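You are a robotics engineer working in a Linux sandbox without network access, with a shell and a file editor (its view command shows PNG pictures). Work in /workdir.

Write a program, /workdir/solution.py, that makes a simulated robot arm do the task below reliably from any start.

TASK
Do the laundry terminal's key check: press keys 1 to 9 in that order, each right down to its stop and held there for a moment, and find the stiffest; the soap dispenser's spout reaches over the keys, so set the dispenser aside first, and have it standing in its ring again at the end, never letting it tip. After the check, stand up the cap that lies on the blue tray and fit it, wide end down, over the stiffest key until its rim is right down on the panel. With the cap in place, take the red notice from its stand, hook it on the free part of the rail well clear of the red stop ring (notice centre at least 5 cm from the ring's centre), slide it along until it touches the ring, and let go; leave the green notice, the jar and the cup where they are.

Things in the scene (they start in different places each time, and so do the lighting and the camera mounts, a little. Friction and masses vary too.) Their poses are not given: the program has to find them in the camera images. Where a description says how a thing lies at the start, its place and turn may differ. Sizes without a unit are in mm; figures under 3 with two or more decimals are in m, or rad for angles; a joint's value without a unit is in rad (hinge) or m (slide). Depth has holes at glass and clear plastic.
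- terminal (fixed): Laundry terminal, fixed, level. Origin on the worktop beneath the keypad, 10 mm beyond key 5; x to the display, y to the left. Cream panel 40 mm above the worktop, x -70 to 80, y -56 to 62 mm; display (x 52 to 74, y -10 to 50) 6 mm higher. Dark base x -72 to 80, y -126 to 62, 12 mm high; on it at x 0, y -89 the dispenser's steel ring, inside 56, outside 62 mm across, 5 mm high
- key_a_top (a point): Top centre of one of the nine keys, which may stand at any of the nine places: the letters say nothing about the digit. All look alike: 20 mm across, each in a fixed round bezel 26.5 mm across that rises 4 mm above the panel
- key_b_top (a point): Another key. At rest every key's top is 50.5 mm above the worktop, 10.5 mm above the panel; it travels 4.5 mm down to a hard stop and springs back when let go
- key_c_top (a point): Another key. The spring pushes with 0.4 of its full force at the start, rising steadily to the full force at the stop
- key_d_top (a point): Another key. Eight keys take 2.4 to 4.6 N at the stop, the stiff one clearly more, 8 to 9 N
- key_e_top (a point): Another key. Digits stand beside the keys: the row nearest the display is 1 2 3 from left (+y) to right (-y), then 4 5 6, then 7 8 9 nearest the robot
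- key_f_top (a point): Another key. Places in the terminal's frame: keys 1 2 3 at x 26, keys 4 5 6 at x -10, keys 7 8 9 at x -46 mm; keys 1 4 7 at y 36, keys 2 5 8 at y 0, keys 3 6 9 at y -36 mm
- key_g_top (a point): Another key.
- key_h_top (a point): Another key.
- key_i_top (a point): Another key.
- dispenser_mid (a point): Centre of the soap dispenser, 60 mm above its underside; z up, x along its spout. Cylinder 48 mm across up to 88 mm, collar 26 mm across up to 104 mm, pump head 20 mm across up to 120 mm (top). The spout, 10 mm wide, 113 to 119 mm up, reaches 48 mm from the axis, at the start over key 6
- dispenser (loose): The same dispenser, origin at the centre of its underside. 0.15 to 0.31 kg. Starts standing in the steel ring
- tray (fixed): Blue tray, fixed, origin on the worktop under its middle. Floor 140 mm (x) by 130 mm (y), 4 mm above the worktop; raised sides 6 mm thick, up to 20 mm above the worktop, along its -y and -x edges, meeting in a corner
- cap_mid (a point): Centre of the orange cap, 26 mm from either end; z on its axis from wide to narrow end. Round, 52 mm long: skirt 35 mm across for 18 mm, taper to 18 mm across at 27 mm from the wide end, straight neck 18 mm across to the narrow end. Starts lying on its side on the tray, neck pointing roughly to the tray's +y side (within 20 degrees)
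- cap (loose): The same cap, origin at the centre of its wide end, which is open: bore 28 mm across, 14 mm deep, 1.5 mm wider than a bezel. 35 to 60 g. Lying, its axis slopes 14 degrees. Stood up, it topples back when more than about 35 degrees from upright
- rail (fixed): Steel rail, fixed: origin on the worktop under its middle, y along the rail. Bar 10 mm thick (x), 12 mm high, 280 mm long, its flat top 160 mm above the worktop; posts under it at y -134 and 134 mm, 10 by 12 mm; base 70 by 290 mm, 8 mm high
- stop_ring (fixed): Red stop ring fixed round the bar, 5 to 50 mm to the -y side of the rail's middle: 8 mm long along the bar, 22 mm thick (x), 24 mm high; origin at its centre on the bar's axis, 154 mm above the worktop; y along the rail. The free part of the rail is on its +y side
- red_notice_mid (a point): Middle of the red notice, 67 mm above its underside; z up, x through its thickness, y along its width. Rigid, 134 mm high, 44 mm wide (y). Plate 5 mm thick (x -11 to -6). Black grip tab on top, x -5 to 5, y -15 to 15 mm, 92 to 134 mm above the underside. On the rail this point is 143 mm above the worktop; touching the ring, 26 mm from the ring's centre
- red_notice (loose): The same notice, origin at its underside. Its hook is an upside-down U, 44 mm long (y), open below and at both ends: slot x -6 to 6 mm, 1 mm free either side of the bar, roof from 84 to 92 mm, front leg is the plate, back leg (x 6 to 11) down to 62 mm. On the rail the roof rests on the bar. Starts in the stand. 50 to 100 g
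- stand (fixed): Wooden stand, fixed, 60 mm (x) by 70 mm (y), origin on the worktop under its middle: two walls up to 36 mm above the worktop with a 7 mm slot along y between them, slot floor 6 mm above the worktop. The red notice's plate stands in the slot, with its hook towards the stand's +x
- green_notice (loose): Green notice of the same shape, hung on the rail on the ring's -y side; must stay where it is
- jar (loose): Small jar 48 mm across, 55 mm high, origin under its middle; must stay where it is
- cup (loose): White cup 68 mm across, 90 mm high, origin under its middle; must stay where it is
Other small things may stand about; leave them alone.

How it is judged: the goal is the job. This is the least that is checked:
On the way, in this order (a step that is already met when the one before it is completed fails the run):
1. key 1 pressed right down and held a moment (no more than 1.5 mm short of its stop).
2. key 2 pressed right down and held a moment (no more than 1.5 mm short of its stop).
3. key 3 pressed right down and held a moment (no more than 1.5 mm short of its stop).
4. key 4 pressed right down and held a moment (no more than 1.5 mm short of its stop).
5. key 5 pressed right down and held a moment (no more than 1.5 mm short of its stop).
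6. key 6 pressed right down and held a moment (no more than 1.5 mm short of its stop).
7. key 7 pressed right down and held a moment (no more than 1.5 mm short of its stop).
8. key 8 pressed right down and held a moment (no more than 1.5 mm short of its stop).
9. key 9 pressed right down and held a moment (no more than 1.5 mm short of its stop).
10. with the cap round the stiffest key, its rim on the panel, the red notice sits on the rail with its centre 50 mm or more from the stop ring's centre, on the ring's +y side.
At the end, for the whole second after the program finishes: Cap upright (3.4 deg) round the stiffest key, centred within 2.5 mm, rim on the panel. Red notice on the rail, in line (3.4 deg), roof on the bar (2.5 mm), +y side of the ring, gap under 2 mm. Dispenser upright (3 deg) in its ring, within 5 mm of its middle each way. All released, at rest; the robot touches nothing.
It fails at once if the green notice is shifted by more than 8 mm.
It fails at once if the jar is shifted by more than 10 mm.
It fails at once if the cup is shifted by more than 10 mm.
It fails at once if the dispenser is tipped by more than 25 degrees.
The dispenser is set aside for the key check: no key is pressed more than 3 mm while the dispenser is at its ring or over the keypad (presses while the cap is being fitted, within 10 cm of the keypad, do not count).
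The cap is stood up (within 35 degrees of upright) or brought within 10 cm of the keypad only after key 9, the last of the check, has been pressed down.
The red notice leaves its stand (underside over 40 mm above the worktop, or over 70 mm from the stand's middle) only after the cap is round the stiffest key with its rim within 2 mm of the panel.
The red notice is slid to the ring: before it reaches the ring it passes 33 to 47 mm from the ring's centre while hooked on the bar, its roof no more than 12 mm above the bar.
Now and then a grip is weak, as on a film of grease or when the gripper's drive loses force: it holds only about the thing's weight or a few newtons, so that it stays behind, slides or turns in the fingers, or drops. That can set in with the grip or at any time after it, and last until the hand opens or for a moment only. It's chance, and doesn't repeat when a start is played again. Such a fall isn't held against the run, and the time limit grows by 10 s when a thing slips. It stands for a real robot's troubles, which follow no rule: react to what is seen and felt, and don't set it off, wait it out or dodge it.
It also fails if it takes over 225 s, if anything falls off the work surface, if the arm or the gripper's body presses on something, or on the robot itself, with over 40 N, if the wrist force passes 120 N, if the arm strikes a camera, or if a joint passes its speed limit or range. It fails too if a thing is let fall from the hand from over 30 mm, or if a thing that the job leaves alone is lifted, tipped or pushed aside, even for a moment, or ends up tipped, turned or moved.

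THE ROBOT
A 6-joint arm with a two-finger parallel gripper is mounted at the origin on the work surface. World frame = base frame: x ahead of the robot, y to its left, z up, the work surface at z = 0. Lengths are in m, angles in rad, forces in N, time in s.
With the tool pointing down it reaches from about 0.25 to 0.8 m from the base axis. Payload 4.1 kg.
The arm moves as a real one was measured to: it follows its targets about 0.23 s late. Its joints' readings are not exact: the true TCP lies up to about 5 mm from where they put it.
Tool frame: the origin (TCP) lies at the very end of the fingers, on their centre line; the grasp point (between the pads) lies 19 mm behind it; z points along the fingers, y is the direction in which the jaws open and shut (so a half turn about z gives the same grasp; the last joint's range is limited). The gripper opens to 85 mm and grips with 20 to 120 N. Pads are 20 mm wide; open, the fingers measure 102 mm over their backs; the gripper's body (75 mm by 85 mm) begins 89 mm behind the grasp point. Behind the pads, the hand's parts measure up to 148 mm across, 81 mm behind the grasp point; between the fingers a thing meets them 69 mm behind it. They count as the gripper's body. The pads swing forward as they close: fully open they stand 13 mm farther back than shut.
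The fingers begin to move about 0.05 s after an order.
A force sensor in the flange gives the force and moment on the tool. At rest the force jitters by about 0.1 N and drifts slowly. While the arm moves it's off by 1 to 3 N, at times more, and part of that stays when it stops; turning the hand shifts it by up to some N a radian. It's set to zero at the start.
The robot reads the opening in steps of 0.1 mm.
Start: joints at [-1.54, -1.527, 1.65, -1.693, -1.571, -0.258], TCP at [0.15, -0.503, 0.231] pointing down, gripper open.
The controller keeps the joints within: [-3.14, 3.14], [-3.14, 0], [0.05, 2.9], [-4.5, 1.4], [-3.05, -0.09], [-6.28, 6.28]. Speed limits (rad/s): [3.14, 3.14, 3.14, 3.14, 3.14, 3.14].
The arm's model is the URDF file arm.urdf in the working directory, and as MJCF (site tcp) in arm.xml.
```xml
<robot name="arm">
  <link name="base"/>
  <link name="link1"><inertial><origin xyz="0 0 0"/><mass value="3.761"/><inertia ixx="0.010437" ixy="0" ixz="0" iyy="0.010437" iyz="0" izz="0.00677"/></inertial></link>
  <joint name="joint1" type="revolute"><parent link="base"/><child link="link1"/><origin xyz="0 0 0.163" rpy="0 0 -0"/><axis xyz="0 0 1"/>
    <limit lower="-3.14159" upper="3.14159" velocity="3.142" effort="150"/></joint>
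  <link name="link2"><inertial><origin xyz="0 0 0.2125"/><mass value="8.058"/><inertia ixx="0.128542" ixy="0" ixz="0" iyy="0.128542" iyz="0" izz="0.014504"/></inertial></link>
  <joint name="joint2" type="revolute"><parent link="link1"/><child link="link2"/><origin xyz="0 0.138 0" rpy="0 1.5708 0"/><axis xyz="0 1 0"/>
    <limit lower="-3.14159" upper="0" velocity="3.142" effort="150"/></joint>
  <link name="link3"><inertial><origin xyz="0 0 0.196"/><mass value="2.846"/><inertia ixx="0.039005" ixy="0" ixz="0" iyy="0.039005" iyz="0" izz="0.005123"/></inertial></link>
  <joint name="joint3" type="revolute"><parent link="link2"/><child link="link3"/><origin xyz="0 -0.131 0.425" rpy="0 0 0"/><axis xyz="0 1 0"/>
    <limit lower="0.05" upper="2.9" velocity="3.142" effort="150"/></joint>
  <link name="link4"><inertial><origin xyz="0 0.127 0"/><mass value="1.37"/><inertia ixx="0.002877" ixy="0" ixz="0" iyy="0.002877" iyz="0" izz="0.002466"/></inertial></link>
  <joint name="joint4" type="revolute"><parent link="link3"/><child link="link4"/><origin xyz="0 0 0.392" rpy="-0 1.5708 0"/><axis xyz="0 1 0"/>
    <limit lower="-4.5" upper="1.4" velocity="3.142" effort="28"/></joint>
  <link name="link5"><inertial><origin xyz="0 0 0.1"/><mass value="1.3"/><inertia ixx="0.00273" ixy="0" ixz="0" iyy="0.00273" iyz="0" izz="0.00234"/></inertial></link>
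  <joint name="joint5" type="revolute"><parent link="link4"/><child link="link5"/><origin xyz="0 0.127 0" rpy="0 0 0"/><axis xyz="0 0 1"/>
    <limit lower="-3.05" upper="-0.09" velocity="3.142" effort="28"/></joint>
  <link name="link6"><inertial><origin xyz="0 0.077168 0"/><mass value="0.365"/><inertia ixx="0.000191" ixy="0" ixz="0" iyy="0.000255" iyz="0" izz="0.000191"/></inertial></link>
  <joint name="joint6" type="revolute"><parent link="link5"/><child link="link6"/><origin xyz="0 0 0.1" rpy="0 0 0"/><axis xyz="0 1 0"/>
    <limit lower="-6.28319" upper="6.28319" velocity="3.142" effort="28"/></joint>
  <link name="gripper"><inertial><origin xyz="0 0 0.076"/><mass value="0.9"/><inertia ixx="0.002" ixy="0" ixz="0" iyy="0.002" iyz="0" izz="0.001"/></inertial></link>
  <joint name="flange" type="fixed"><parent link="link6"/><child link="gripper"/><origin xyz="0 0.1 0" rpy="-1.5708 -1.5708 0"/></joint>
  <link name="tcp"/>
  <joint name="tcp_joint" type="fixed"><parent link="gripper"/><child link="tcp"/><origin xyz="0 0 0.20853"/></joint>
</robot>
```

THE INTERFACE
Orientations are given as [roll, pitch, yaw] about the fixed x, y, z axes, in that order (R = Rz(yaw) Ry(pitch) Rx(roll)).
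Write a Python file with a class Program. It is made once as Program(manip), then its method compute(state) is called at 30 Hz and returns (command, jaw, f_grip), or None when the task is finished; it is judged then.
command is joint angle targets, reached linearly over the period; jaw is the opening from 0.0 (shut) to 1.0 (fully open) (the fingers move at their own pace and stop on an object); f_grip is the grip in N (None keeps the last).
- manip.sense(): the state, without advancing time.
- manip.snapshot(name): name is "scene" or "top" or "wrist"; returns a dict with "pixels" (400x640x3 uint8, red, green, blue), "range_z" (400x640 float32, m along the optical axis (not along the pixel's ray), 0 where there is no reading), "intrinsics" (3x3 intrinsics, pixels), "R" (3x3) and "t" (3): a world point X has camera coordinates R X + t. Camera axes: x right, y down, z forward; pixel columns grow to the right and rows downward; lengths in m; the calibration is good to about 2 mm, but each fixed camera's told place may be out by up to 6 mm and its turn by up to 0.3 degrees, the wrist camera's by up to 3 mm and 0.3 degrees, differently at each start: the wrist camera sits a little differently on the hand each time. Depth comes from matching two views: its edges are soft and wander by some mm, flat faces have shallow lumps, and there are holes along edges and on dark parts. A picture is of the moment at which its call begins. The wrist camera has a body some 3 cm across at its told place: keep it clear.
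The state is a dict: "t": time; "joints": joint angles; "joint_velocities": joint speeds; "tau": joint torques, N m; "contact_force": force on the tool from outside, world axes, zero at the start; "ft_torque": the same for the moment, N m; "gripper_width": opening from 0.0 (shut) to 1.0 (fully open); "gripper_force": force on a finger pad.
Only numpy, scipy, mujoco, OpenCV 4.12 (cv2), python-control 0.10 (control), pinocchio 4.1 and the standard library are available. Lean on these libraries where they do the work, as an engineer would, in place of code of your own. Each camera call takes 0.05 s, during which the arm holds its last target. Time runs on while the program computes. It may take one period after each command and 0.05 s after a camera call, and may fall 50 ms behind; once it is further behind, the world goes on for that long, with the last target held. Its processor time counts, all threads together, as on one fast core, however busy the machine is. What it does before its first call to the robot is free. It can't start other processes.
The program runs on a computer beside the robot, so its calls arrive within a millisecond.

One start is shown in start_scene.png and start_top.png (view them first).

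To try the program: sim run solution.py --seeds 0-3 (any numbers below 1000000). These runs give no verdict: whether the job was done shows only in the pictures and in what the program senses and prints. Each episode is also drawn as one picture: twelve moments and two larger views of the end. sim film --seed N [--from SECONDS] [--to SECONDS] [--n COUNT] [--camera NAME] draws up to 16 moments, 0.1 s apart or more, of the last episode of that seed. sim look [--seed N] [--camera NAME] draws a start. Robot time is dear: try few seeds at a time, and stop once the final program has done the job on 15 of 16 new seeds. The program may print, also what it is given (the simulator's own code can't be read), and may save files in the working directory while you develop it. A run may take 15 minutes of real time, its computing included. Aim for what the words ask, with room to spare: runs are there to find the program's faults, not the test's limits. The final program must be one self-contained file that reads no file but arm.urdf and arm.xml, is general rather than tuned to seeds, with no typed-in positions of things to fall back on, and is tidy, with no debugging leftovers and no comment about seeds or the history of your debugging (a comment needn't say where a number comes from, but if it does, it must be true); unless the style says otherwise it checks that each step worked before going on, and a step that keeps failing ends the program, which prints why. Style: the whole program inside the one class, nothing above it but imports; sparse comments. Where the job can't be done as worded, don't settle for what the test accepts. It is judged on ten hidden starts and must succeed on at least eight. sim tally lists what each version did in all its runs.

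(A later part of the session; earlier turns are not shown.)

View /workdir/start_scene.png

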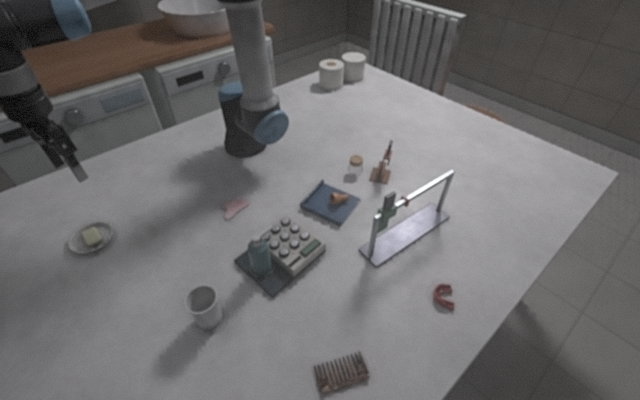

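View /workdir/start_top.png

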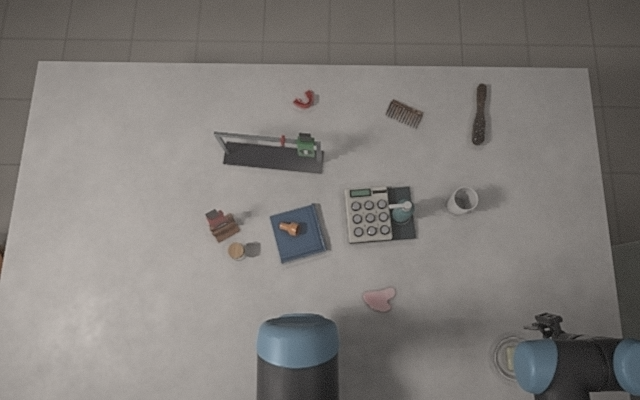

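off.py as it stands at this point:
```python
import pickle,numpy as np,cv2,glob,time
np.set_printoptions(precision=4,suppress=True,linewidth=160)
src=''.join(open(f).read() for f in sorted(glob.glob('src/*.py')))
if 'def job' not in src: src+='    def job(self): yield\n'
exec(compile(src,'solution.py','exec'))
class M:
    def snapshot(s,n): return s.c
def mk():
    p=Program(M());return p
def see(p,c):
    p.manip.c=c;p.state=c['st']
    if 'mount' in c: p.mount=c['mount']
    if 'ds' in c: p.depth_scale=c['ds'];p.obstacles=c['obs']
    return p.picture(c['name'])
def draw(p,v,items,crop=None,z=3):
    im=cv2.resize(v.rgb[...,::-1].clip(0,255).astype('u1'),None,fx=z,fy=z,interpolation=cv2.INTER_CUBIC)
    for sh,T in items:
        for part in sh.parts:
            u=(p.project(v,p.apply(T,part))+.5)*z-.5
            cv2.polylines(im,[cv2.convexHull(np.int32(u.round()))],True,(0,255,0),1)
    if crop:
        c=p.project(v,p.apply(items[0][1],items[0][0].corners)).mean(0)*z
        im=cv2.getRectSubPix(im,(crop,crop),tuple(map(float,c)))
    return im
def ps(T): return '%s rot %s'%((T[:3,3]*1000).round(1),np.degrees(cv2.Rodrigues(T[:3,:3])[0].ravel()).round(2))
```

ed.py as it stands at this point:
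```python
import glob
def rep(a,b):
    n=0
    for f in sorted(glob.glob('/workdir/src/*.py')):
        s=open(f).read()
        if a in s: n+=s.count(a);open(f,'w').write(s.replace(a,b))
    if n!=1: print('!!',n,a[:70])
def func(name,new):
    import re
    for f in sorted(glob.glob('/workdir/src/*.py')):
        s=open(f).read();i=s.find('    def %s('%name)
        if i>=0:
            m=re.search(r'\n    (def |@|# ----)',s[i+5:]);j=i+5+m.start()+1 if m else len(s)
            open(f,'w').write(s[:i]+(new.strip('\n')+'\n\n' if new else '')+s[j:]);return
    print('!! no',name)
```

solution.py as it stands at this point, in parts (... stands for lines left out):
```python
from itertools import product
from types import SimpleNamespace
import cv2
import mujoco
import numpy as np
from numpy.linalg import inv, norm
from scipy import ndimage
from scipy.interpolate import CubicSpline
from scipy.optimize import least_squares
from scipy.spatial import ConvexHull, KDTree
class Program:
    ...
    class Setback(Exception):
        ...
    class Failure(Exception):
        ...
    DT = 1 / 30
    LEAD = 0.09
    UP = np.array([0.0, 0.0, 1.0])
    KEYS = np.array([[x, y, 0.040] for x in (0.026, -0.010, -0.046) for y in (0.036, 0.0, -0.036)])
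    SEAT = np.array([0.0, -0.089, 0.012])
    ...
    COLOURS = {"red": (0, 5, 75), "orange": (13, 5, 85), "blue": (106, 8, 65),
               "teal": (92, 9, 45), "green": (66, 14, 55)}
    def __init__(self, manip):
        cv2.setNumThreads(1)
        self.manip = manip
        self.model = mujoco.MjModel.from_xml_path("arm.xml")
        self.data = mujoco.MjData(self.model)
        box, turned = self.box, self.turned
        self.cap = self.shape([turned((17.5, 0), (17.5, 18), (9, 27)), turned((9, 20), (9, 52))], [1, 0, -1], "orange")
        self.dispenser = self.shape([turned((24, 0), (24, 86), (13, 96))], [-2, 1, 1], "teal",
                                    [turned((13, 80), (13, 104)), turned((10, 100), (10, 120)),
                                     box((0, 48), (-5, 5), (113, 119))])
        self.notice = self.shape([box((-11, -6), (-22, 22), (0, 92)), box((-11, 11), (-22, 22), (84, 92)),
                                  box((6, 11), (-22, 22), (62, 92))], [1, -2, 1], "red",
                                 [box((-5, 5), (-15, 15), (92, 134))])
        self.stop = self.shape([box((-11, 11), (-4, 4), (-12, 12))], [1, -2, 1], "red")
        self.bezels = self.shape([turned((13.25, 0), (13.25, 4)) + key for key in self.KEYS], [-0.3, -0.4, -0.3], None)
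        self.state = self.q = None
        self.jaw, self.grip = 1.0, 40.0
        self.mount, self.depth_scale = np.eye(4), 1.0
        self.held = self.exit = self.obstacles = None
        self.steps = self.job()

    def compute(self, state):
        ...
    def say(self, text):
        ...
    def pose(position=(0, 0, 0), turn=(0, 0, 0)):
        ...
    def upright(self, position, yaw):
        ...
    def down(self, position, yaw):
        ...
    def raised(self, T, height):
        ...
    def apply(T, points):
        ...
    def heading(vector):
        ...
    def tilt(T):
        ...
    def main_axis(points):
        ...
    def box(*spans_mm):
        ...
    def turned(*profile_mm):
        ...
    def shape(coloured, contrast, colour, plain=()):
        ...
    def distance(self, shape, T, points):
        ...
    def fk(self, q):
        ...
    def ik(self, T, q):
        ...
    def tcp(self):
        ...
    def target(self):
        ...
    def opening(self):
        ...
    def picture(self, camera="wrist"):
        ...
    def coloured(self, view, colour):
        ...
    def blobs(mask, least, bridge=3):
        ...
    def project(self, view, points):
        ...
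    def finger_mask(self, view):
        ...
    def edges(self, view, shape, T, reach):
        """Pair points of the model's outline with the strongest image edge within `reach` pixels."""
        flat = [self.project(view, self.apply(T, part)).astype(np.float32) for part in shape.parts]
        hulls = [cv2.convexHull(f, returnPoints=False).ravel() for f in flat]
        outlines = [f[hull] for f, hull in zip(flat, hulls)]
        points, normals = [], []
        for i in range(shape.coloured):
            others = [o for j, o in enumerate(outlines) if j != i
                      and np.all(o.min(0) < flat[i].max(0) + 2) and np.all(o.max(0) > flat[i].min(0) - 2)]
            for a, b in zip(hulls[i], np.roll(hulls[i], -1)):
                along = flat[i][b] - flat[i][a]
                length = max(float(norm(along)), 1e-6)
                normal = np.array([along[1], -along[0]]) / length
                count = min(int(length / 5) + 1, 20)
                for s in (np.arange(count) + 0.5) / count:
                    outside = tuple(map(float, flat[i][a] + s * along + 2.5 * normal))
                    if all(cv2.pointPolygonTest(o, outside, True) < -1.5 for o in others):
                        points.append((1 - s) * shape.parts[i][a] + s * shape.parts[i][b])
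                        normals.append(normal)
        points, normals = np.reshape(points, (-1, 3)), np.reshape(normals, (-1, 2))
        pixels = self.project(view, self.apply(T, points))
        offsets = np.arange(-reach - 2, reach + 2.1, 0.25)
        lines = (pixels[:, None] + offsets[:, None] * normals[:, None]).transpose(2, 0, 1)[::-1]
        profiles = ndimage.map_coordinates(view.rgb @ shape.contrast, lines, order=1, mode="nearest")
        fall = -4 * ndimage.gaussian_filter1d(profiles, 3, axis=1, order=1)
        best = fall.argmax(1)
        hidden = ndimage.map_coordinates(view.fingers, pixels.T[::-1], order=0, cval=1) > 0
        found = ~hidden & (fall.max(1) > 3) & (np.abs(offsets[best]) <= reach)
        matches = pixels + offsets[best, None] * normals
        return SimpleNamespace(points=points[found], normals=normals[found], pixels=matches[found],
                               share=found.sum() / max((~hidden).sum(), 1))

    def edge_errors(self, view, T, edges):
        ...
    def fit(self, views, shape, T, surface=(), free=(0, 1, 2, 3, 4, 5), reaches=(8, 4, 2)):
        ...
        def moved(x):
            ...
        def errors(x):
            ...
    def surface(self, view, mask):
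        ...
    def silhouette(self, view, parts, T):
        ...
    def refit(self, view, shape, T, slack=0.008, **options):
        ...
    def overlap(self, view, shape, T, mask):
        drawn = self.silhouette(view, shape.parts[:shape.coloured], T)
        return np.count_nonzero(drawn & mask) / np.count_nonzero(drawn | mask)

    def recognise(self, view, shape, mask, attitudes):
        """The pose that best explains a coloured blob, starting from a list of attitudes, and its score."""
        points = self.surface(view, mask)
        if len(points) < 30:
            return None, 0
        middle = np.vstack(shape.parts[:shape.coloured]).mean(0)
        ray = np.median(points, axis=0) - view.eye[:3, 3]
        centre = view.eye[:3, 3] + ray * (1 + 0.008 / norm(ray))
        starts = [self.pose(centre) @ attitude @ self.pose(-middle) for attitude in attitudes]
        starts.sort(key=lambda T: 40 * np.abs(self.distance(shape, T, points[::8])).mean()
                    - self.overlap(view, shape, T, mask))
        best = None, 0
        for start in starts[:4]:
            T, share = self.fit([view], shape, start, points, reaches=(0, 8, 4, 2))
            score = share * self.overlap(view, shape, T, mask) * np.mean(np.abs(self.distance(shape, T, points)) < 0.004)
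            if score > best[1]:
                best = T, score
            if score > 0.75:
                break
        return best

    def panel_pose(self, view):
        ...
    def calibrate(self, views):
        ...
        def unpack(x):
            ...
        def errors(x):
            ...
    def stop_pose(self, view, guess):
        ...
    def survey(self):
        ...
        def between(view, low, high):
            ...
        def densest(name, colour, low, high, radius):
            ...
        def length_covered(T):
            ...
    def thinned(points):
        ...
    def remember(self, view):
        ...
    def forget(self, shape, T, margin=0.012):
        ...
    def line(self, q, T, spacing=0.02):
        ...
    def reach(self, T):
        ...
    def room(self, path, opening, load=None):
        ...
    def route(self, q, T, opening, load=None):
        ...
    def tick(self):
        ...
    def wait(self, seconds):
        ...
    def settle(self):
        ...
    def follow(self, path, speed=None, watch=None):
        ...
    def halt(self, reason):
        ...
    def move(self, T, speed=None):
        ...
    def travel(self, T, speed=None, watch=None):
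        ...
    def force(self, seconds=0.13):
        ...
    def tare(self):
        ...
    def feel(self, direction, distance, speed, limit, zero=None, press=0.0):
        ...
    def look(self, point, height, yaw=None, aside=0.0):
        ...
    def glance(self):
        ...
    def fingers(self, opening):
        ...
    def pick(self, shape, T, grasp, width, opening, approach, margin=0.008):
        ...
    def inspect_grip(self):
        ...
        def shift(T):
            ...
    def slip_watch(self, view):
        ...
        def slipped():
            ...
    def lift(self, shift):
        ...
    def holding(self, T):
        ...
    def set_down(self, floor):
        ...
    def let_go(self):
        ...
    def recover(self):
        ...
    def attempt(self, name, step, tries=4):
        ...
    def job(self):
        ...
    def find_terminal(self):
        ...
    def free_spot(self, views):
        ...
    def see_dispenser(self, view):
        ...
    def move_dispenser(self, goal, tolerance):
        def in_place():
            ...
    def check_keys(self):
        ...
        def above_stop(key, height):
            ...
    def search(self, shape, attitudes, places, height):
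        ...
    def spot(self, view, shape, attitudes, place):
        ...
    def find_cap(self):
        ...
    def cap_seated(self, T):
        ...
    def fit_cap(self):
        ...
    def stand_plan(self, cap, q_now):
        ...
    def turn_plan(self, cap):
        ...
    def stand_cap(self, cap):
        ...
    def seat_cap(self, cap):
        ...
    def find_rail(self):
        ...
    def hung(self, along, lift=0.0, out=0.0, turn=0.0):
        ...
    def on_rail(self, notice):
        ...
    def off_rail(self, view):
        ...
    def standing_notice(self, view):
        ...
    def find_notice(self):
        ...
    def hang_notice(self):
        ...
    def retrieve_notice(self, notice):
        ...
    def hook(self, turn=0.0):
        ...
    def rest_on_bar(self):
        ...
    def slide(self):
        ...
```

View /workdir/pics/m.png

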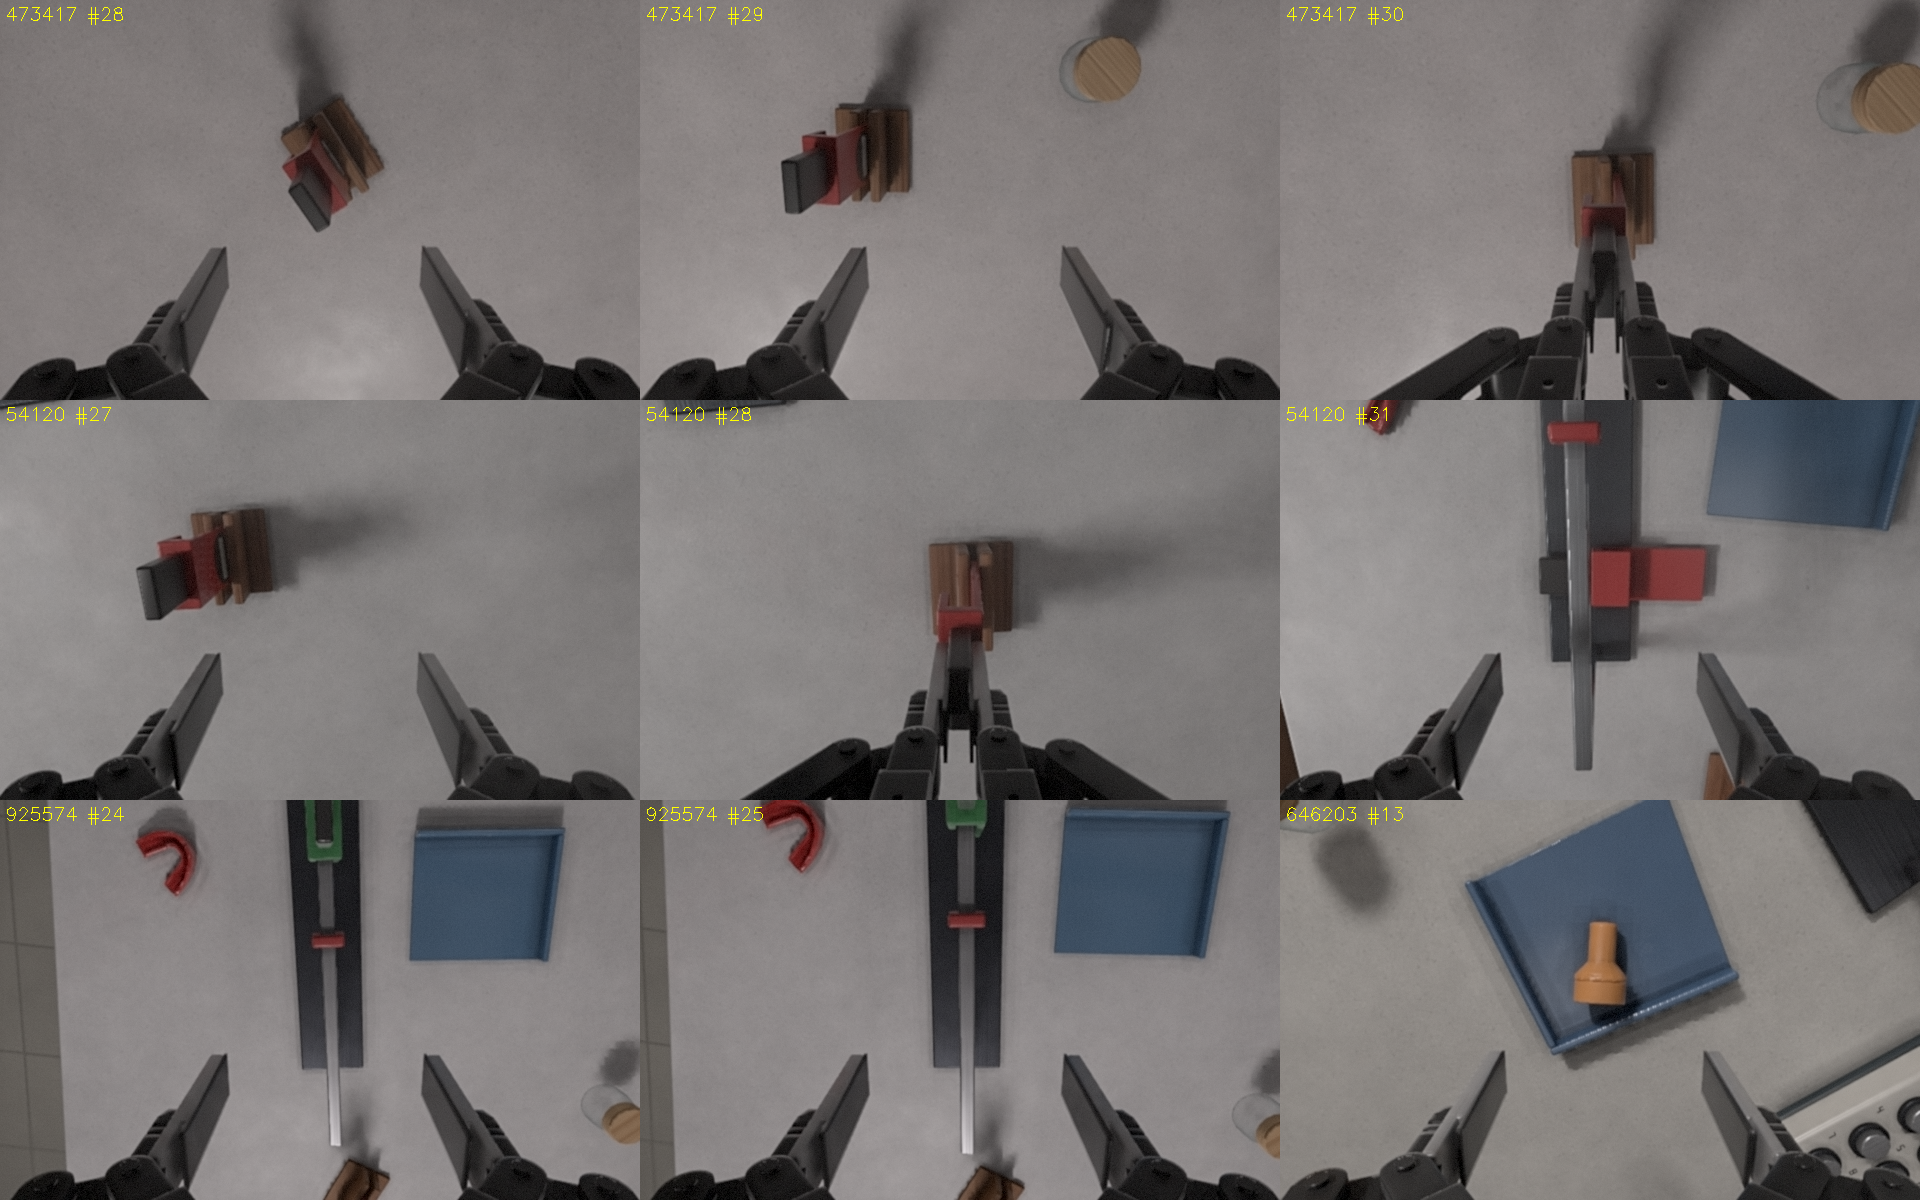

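```bash
cd /workdir; cat > t7.py <<'E'
from off import *
def L(f):
    log,S,V=pickle.load(open(f'data/r_{f}.pkl','rb'));p=mk();see(p,S[0]);vars(p).update(V);return p,S
ims=[]
for f,i,ring in (('473417',28,(.6779,.0399,-6.2)),('473417',31,(.6779,.0399,-6.2)),('54120',26,(.6665,.0729,-1.3)),('925574',26,(.6683,.0631,8.2)),('636429',26,(.5846,.2209,8.3))):
    p,S=L(f);p.ring=p.upright([*ring[:2],.152],np.radians(ring[2]));views=[see(p,S[i]),see(p,S[i+1])];p.notice_place=views[0].tcp[:3,3]
    g=p.standing_notice(views[0]);print(f,ps(g))
    P=np.vstack([p.surface(v,(v.cloud[...,2]>.04)&p.off_rail(v))[::3] for v in views]);P=P[p.distance(p.notice,g,P)<.02]
    for turn in (0,np.pi):
        T,sh=p.fit(views,p.notice,g@p.upright((0,0,0),turn),P,reaches=(0,8,4,2));d=p.distance(p.notice,T,P);low=p.apply(inv(T),P)[:,2]<.06
        print('  ',ps(T),'tilt %.1f share %.2f in %.2f low %d %.2f'%(p.tilt(T),sh,np.mean(abs(d)<.002),low.sum(),np.mean(abs(d[low])<.004)),[round(p.overlap(v,p.notice,T,p.coloured(v,'red')),2) for v in views])
        if i!=31: ims.append(draw(p,views[1],[(p.notice,T)],450))
    v=see(p,S[i+2]);T=v.tcp@S[i+2]['held']
    for turn in (0,np.pi):
        U,s=p.refit(v,p.notice,T@p.upright((0,0,0),turn),free=(0,1,2));print('   hand',round(s,2),p.overlap(v,p.notice,U,p.coloured(v,'red')))
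cv2.imwrite('pics/m.png',np.vstack([np.hstack(ims[:4]),np.hstack(ims[4:])]))
p,S=L('646203');v=see(p,S[13]);p.remember(v);p.q=p.state['joints']
cap=p.upright([.4536,-.0128,.0228],np.radians(55))@p.pose(turn=(0,np.radians(103),0));p.forget(p.cap,cap);print(p.tray)
for hd in list(range(0,360,30)):
  c=p.upright(p.tray,np.radians(hd))@p.pose((-0.025, 0, 0.0213), (0, np.radians(104), 0));o=[];o2=[]
  for flip in (0,np.pi):
    for a in np.radians([50,60,70,76]):
      hold = p.pose((0, 0, 0.038), (0, -a, 0)) @ p.down((0, 0, -0.003), flip)
      o.append(p.room([p.reach(c@hold)],.04));o2.append(p.room([p.reach(p.upright(p.tray,np.radians(hd))@hold)],.06))
  print(hd,np.int32(np.array(o)*1000),np.int32(np.array(o2)*1000))
see(p,S[7]);T=p.tcp@S[7]['held'];Lc=p.apply(inv(T),p.obstacles);print(Lc[(norm(Lc[:,:2],axis=1)<.08)&(Lc[:,2]>-.004)&((Lc[:,0]<.028)|(Lc[:,2]>.035))]*1000)
E
OMP_NUM_THREADS=1 python t7.py
```

View /workdir/pics/m.png

```text
473417 [505.1 394.6   4.3] rot [ 0.    0.   28.51]
   [498.3 393.1   3.2] rot [-0.52  3.7  26.46] tilt 3.7 share 0.40 in 0.99 low 170 1.00 [np.float64(0.47), np.float64(0.51)]
   [500.2 388.5   3.2] rot [  -4.52   -4.45 -154.48] tilt 4.6 share 0.48 in 0.90 low 168 0.12 [np.float64(0.48), np.float64(0.54)]
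   hand 0.48 0.4240331491712707
   hand 0.55 0.5460493205837946
473417 [504.7 395.2   4.1] rot [ 0.    0.   25.23]
   [499.3 393.2   3.5] rot [-1.06  3.15 24.58] tilt 3.3 share 0.45 in 0.99 low 169 1.00 [np.float64(0.47), np.float64(0.51)]
   [499.3 391.3   3.5] rot [  -4.85   -2.01 -154.96] tilt 3.8 share 0.49 in 0.90 low 169 0.14 [np.float64(0.48), np.float64(0.54)]
   hand 0.5 0.4148250460405157
   hand 0.56 0.5555555555555556
54120 [542.8 374.7   4.8] rot [ 0.    0.   -8.86]
   [535.7 377.1   3.8] rot [-0.47  3.52 -6.77] tilt 3.6 share 0.52 in 0.99 low 114 1.00 [np.float64(0.45), np.float64(0.58)]
   [536.1 384.3   4.1] rot [  5.38  -6.37 173.63] tilt 5.5 share 0.61 in 0.91 low 110 0.20 [np.float64(0.42), np.float64(0.58)]
   hand 0.54 0.48710166919575115
   hand 0.52 0.6068548387096774
925574 [607.8 388.    4.2] rot [  0.     0.   -20.41]
   [598.4 394.3   3.8] rot [  1.16   4.63 -20.69] tilt 4.7 share 0.60 in 0.99 low 152 1.00 [np.float64(0.58), np.float64(0.56)]
   [598.3 393.3   3.6] rot [  6.41  -0.86 159.09] tilt 4.6 share 0.55 in 0.89 low 152 0.11 [np.float64(0.56), np.float64(0.59)]
   hand 0.65 0.6970134874759152
   hand 0.56 0.5210843373493976
636429 [401.5 254.9   3.4] rot [  0.     0.   167.41]
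   [393.8 252.8   2.8] rot [  5.82   0.71 170.55] tilt 3.9 share 0.65 in 0.89 low 203 0.17 [np.float64(0.59), np.float64(0.62)]
   [394.  253.8   2.9] rot [ 0.35  3.88 -8.86] tilt 3.9 share 0.65 in 0.99 low 204 1.00 [np.float64(0.61), np.float64(0.62)]
   hand 0.79 0.7696744952616399
   hand 0.66 0.6079672375279226
[0.4692 0.006  0.0027]
0 [-76 -59 -36 -29 -76 -59 -28  -4] [-1000 -1000 -1000 -1000 -1000 -1000 -1000 -1000]
30 [-62 -37 -24 -17 -62 -37   0   2] [    6 -1000 -1000 -1000     6 -1000 -1000 -1000]
60 [-18   6  12  14 -34 -26 -15  -7] [ 12  10   5   2  12  10 -20 -40]
90 [ -5   0   3   6 -36 -19  -1   6] [ 11  10 -13 -29  -1 -12 -20 -40]
120 [-39 -19   3   6  -3   0   4   6] [ 11  10 -15 -38 -10 -31 -39 -40]
150 [-5  0  3  5 -5  0  3  5] [-22 -44 -48 -46 -22 -44 -48 -46]
180 [-1000 -1000     2     3 -1000 -1000     2     3] [-57 -76 -70 -55 -57 -76 -70 -55]
210 [-1000    -2    -1     0 -1000    -2    -1     0] [-34 -61 -74 -68 -34 -61 -74 -68]
240 [-5  0  1  2 -5  0  1  2] [-32 -38 -38 -36   9 -18 -36 -40]
270 [-12  -5   2   5  -6  -1   2   5] [-27 -44 -62 -73  12  11 -20 -40]
300 [-38 -11   0   0  -6  -2   0   0] [ 14   4 -23 -45 -13 -39 -39 -45]
330 [-44 -24 -19 -10 -44 -24   0   0] [    8     1 -1000 -1000     8     1 -1000 -1000]
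[[-26.9597  28.9828  -0.3762]
 [-32.4903  18.5944  -0.1145]
 [-45.3418   2.5815   0.8156]
 [-44.3156  -4.0504   8.5029]
 [-42.6533   0.0438  13.5187]
 [ 36.4729  -5.7238  79.0131]
 [-42.8005  -5.1179  15.4798]
 [ 27.1895 -59.1916  -1.9858]
 [ 26.9633 -68.6249  -2.1123]
 [ 26.8212 -74.7699   0.5455]]
```

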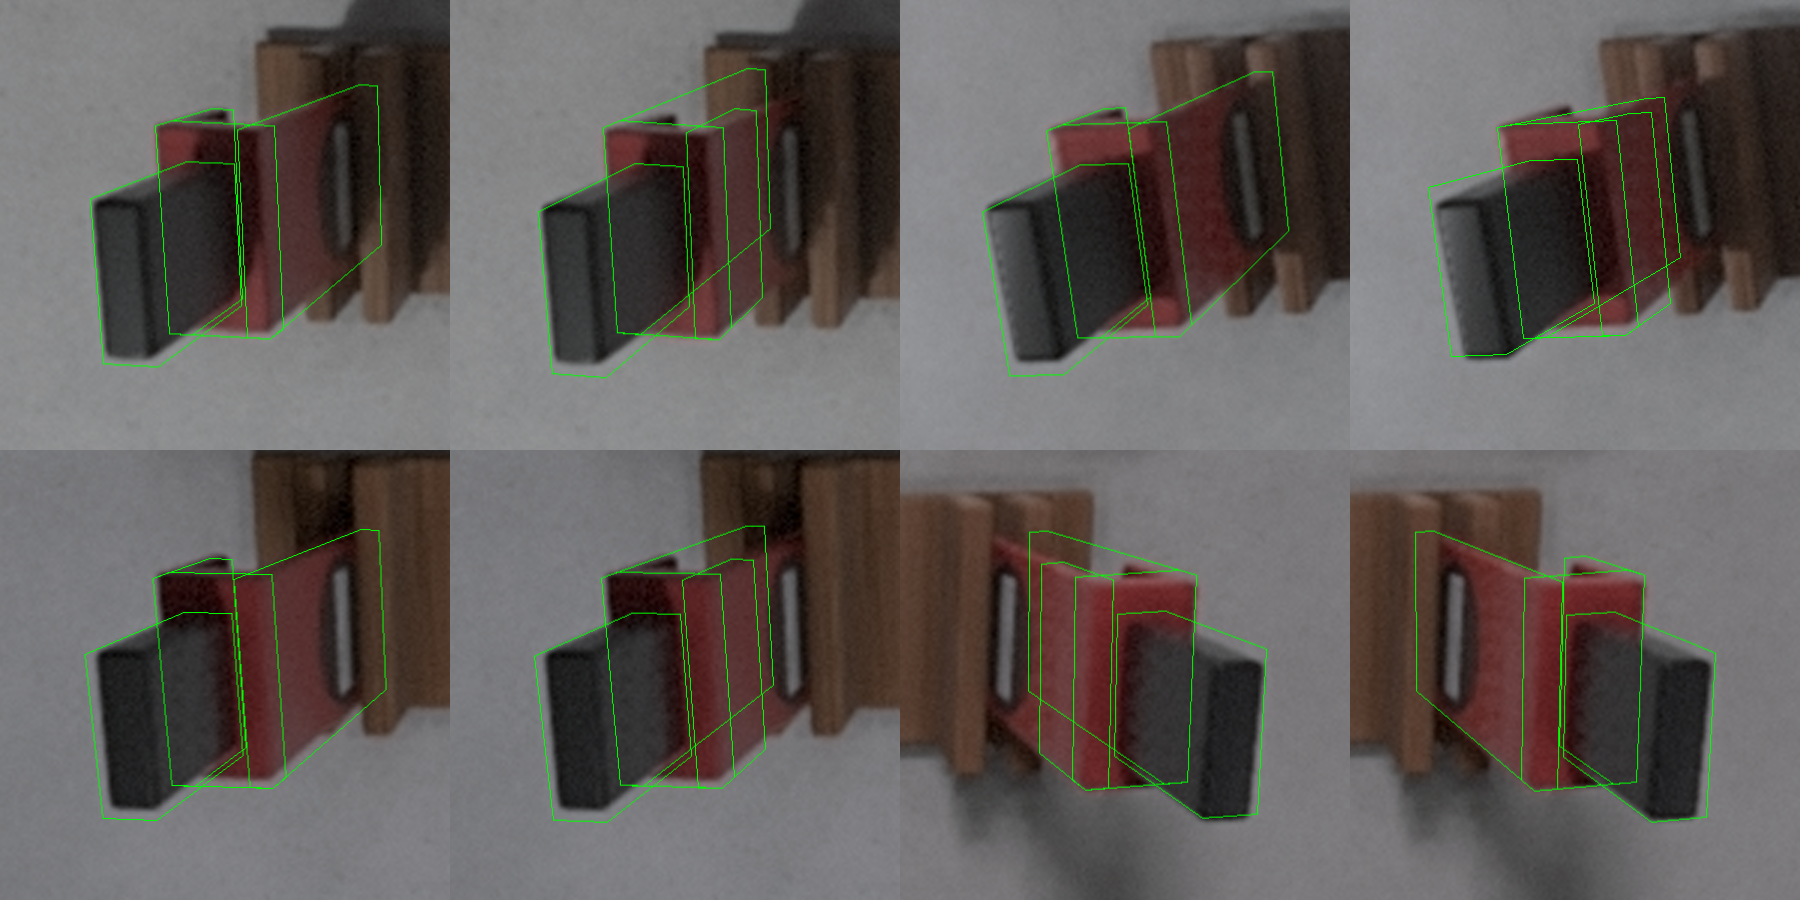

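```bash
cd /workdir; python - <<'E'
from ed import *
rep('''box((6, 11), (-22, 22), (62, 92))], [1, -2, 1], "red",
                                 [box((-5, 5), (-15, 15), (92, 134))])''','''box((6, 11), (-22, 22), (62, 92))], [0.9, -2.1, 0.85], "red",
                                 dark=[box((-5, 5), (-15, 15), (92, 134))])''')
rep("[turned((13, 80), (13, 104)), turned((10, 100), (10, 120)),\n                                     box","pale=[turned((13, 80), (13, 104)), turned((10, 100), (10, 120)),\n                                          box")
func('shape','''
    def shape(coloured, contrast, colour, dark=(), pale=()):
        """A union of convex parts. `contrast` mixes RGB so that all but the pale parts stand out bright."""
        parts = [*coloured, *dark, *pale]
        faces = [np.unique(ConvexHull(part).equations.round(7), axis=0) for part in parts]
        return SimpleNamespace(parts=parts, faces=faces, corners=np.vstack(parts), coloured=coloured, colour=colour,
                               outlined=len(parts) - len(pale), contrast=np.float32(contrast))
''')
rep("range(shape.coloured)","range(shape.outlined)")
rep("shape.parts[:shape.coloured]","shape.coloured")
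E
cat >> t7.py <<'E'
p,S=L('646203');v=see(p,S[13]);p.remember(v);p.q=p.state['joints'];p.forget(p.cap,cap)
r=p.room
def room(*a):
    x=r(*a);print(sys._getframe(1).f_code.co_name,sys._getframe(1).f_lineno,None if a[0] is None else len(a[0]),round(x*1000),end=' | ');return x
import sys;p.room=room
print(p.stand_plan(cap,p.q))
E
OMP_NUM_THREADS=1 python t7.py | grep -v '^[0-9]* \[ *-\?[0-9]* .*\] \[' | cut -c1-3000
```

View /workdir/pics/m.png

```text
!! 2 shape.parts[:shape.coloured]
473417 [505.1 394.6   4.3] rot [ 0.    0.   28.51]
   [498.3 394.8   3.1] rot [ 0.26  3.41 26.53] tilt 3.4 share 0.58 in 0.99 low 169 1.00 [np.float64(0.48), np.float64(0.51)]
   [498.3 393.1   2.7] rot [  -4.94   -0.74 -152.82] tilt 3.6 share 0.59 in 0.89 low 166 0.16 [np.float64(0.49), np.float64(0.57)]
   hand 0.49 0.4240331491712707
   hand 0.57 0.5350790513833992
473417 [504.7 395.2   4.1] rot [ 0.    0.   25.23]
   [498.2 394.6   3.2] rot [-0.09  3.4  26.28] tilt 3.4 share 0.56 in 0.99 low 165 1.00 [np.float64(0.47), np.float64(0.52)]
   [498.  393.3   3. ] rot [  -4.95   -0.95 -152.95] tilt 3.7 share 0.56 in 0.90 low 162 0.14 [np.float64(0.48), np.float64(0.57)]
   hand 0.51 0.4148250460405157
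   hand 0.59 0.5441176470588235
54120 [542.8 374.7   4.8] rot [ 0.    0.   -8.86]
   [537.6 378.7   3.6] rot [ 0.88  2.24 -5.6 ] tilt 2.4 share 0.69 in 0.96 low 107 1.00 [np.float64(0.46), np.float64(0.58)]
   [537.  377.8   3.2] rot [  4.02  -0.49 174.53] tilt 2.7 share 0.74 in 0.92 low 104 0.17 [np.float64(0.42), np.float64(0.55)]
   hand 0.51 0.4717557251908397
   hand 0.52 0.591869918699187
925574 [607.8 388.    4.2] rot [  0.     0.   -20.41]
   [599.1 392.9   3.1] rot [  0.43   3.67 -22.13] tilt 3.7 share 0.70 in 0.98 low 147 1.00 [np.float64(0.57), np.float64(0.58)]
   [597.6 394.2   3.6] rot [  6.85  -1.26 157.43] tilt 5.0 share 0.56 in 0.89 low 152 0.12 [np.float64(0.55), np.float64(0.6)]
   hand 0.61 0.6887705711519845
   hand 0.55 0.5142250530785563
636429 [401.5 254.9   3.4] rot [  0.     0.   167.41]
   [394.4 254.1   2.1] rot [  5.1   -0.61 168.86] tilt 3.5 share 0.59 in 0.88 low 191 0.18 [np.float64(0.6), np.float64(0.63)]
   [394.5 251.5   2.5] rot [ -0.97   3.24 -10.88] tilt 3.4 share 0.71 in 0.99 low 195 1.00 [np.float64(0.61), np.float64(0.64)]
   hand 0.7 0.7415359207266722
   hand 0.58 0.6085169966380276
[0.4692 0.006  0.0027]
[[-26.9597  28.9828  -0.3762]
 [-32.4903  18.5944  -0.1145]
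 [-45.3418   2.5815   0.8156]
 [-44.3156  -4.0504   8.5029]
 [-42.6533   0.0438  13.5187]
 [ 36.4729  -5.7238  79.0131]
 [-42.8005  -5.1179  15.4798]
 [ 27.1895 -59.1916  -1.9858]
 [ 26.9633 -68.6249  -2.1123]
 [ 26.8212 -74.7699   0.5455]]
stand_plan 927 1 -2 | stand_plan 927 1 -23 | stand_plan 927 1 -28 | stand_plan 927 1 -29 | stand_plan 927 1 4 | stand_plan 933 1 6 | stand_plan 934 6 20 | stand_plan 933 1 -18 | stand_plan 933 1 -31 | stand_plan 933 1 -75 | stand_plan 933 1 -54 | stand_plan 927 1 -13 | route 513 7 15 | route 515 6 -4 | route 513 7 -4 | route 513 7 24 | route 515 7 -4 | route 513 8 -4 | route 513 7 24 | route 515 7 -4 | route 513 7 40 | route 515 8 -4 | route 513 9 -4 | route 513 7 40 | route 515 8 -4 | route 513 7 50 | route 515 9 -4 | route 513 9 -4 | route 513 7 50 | route 515 9 -4 | route 513 7 50 | route 515 10 -4 | route 513 10 -4 | route 513 8 50 | route 515 10 -4 | route 513 7 50 | route 515 11 -4 | route 513 11 -4 | route 513 8 50 | route 515 11 -4 | route 513 7 50 | route 515 12 -4 | route 513 12 -4 | route 513 9 50 | route 515 12 -4 | route 513 7 50 | route 515 13 -4 | route 513 13 -4 | route 513 10 50 | route 515 13 -4 | route 513 7 50 | route 515 14 -4 | route 513 14 -4 | route 513 11 50 | route 515 14 -4 | route 513 7 50 | route 515 15 -4 | route 513 15 -4 | route 513 12 50 | route 515 15 -4 | route 513 7 50 | route 515 16 -4 | route 513 16 -4 | route 513 13 50 | route 515 16 -4 | route 513 7 50 | route 515 17 -4 | route 513 17 -4 | route 513 14 50 | route 515 17 -4 | route 513 7 50 | route 515 18 -4 | route 513 18 -4 | route 513 15 50 | route 515 18 -4 | route 513 7 50 | route 515 19 -4 | route 513 19 -4 | route 513 16 50 | route 515 19 -4 | route 513 7 50 | route 515 20 -4 | route 513 20 -4 | route 513 17 50 | route 515 20 -4 | route 513 7 50 | route 515 21 -4 | route 513 21 -4 | route 513 18 50 | route 515 21 -4 | None
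```

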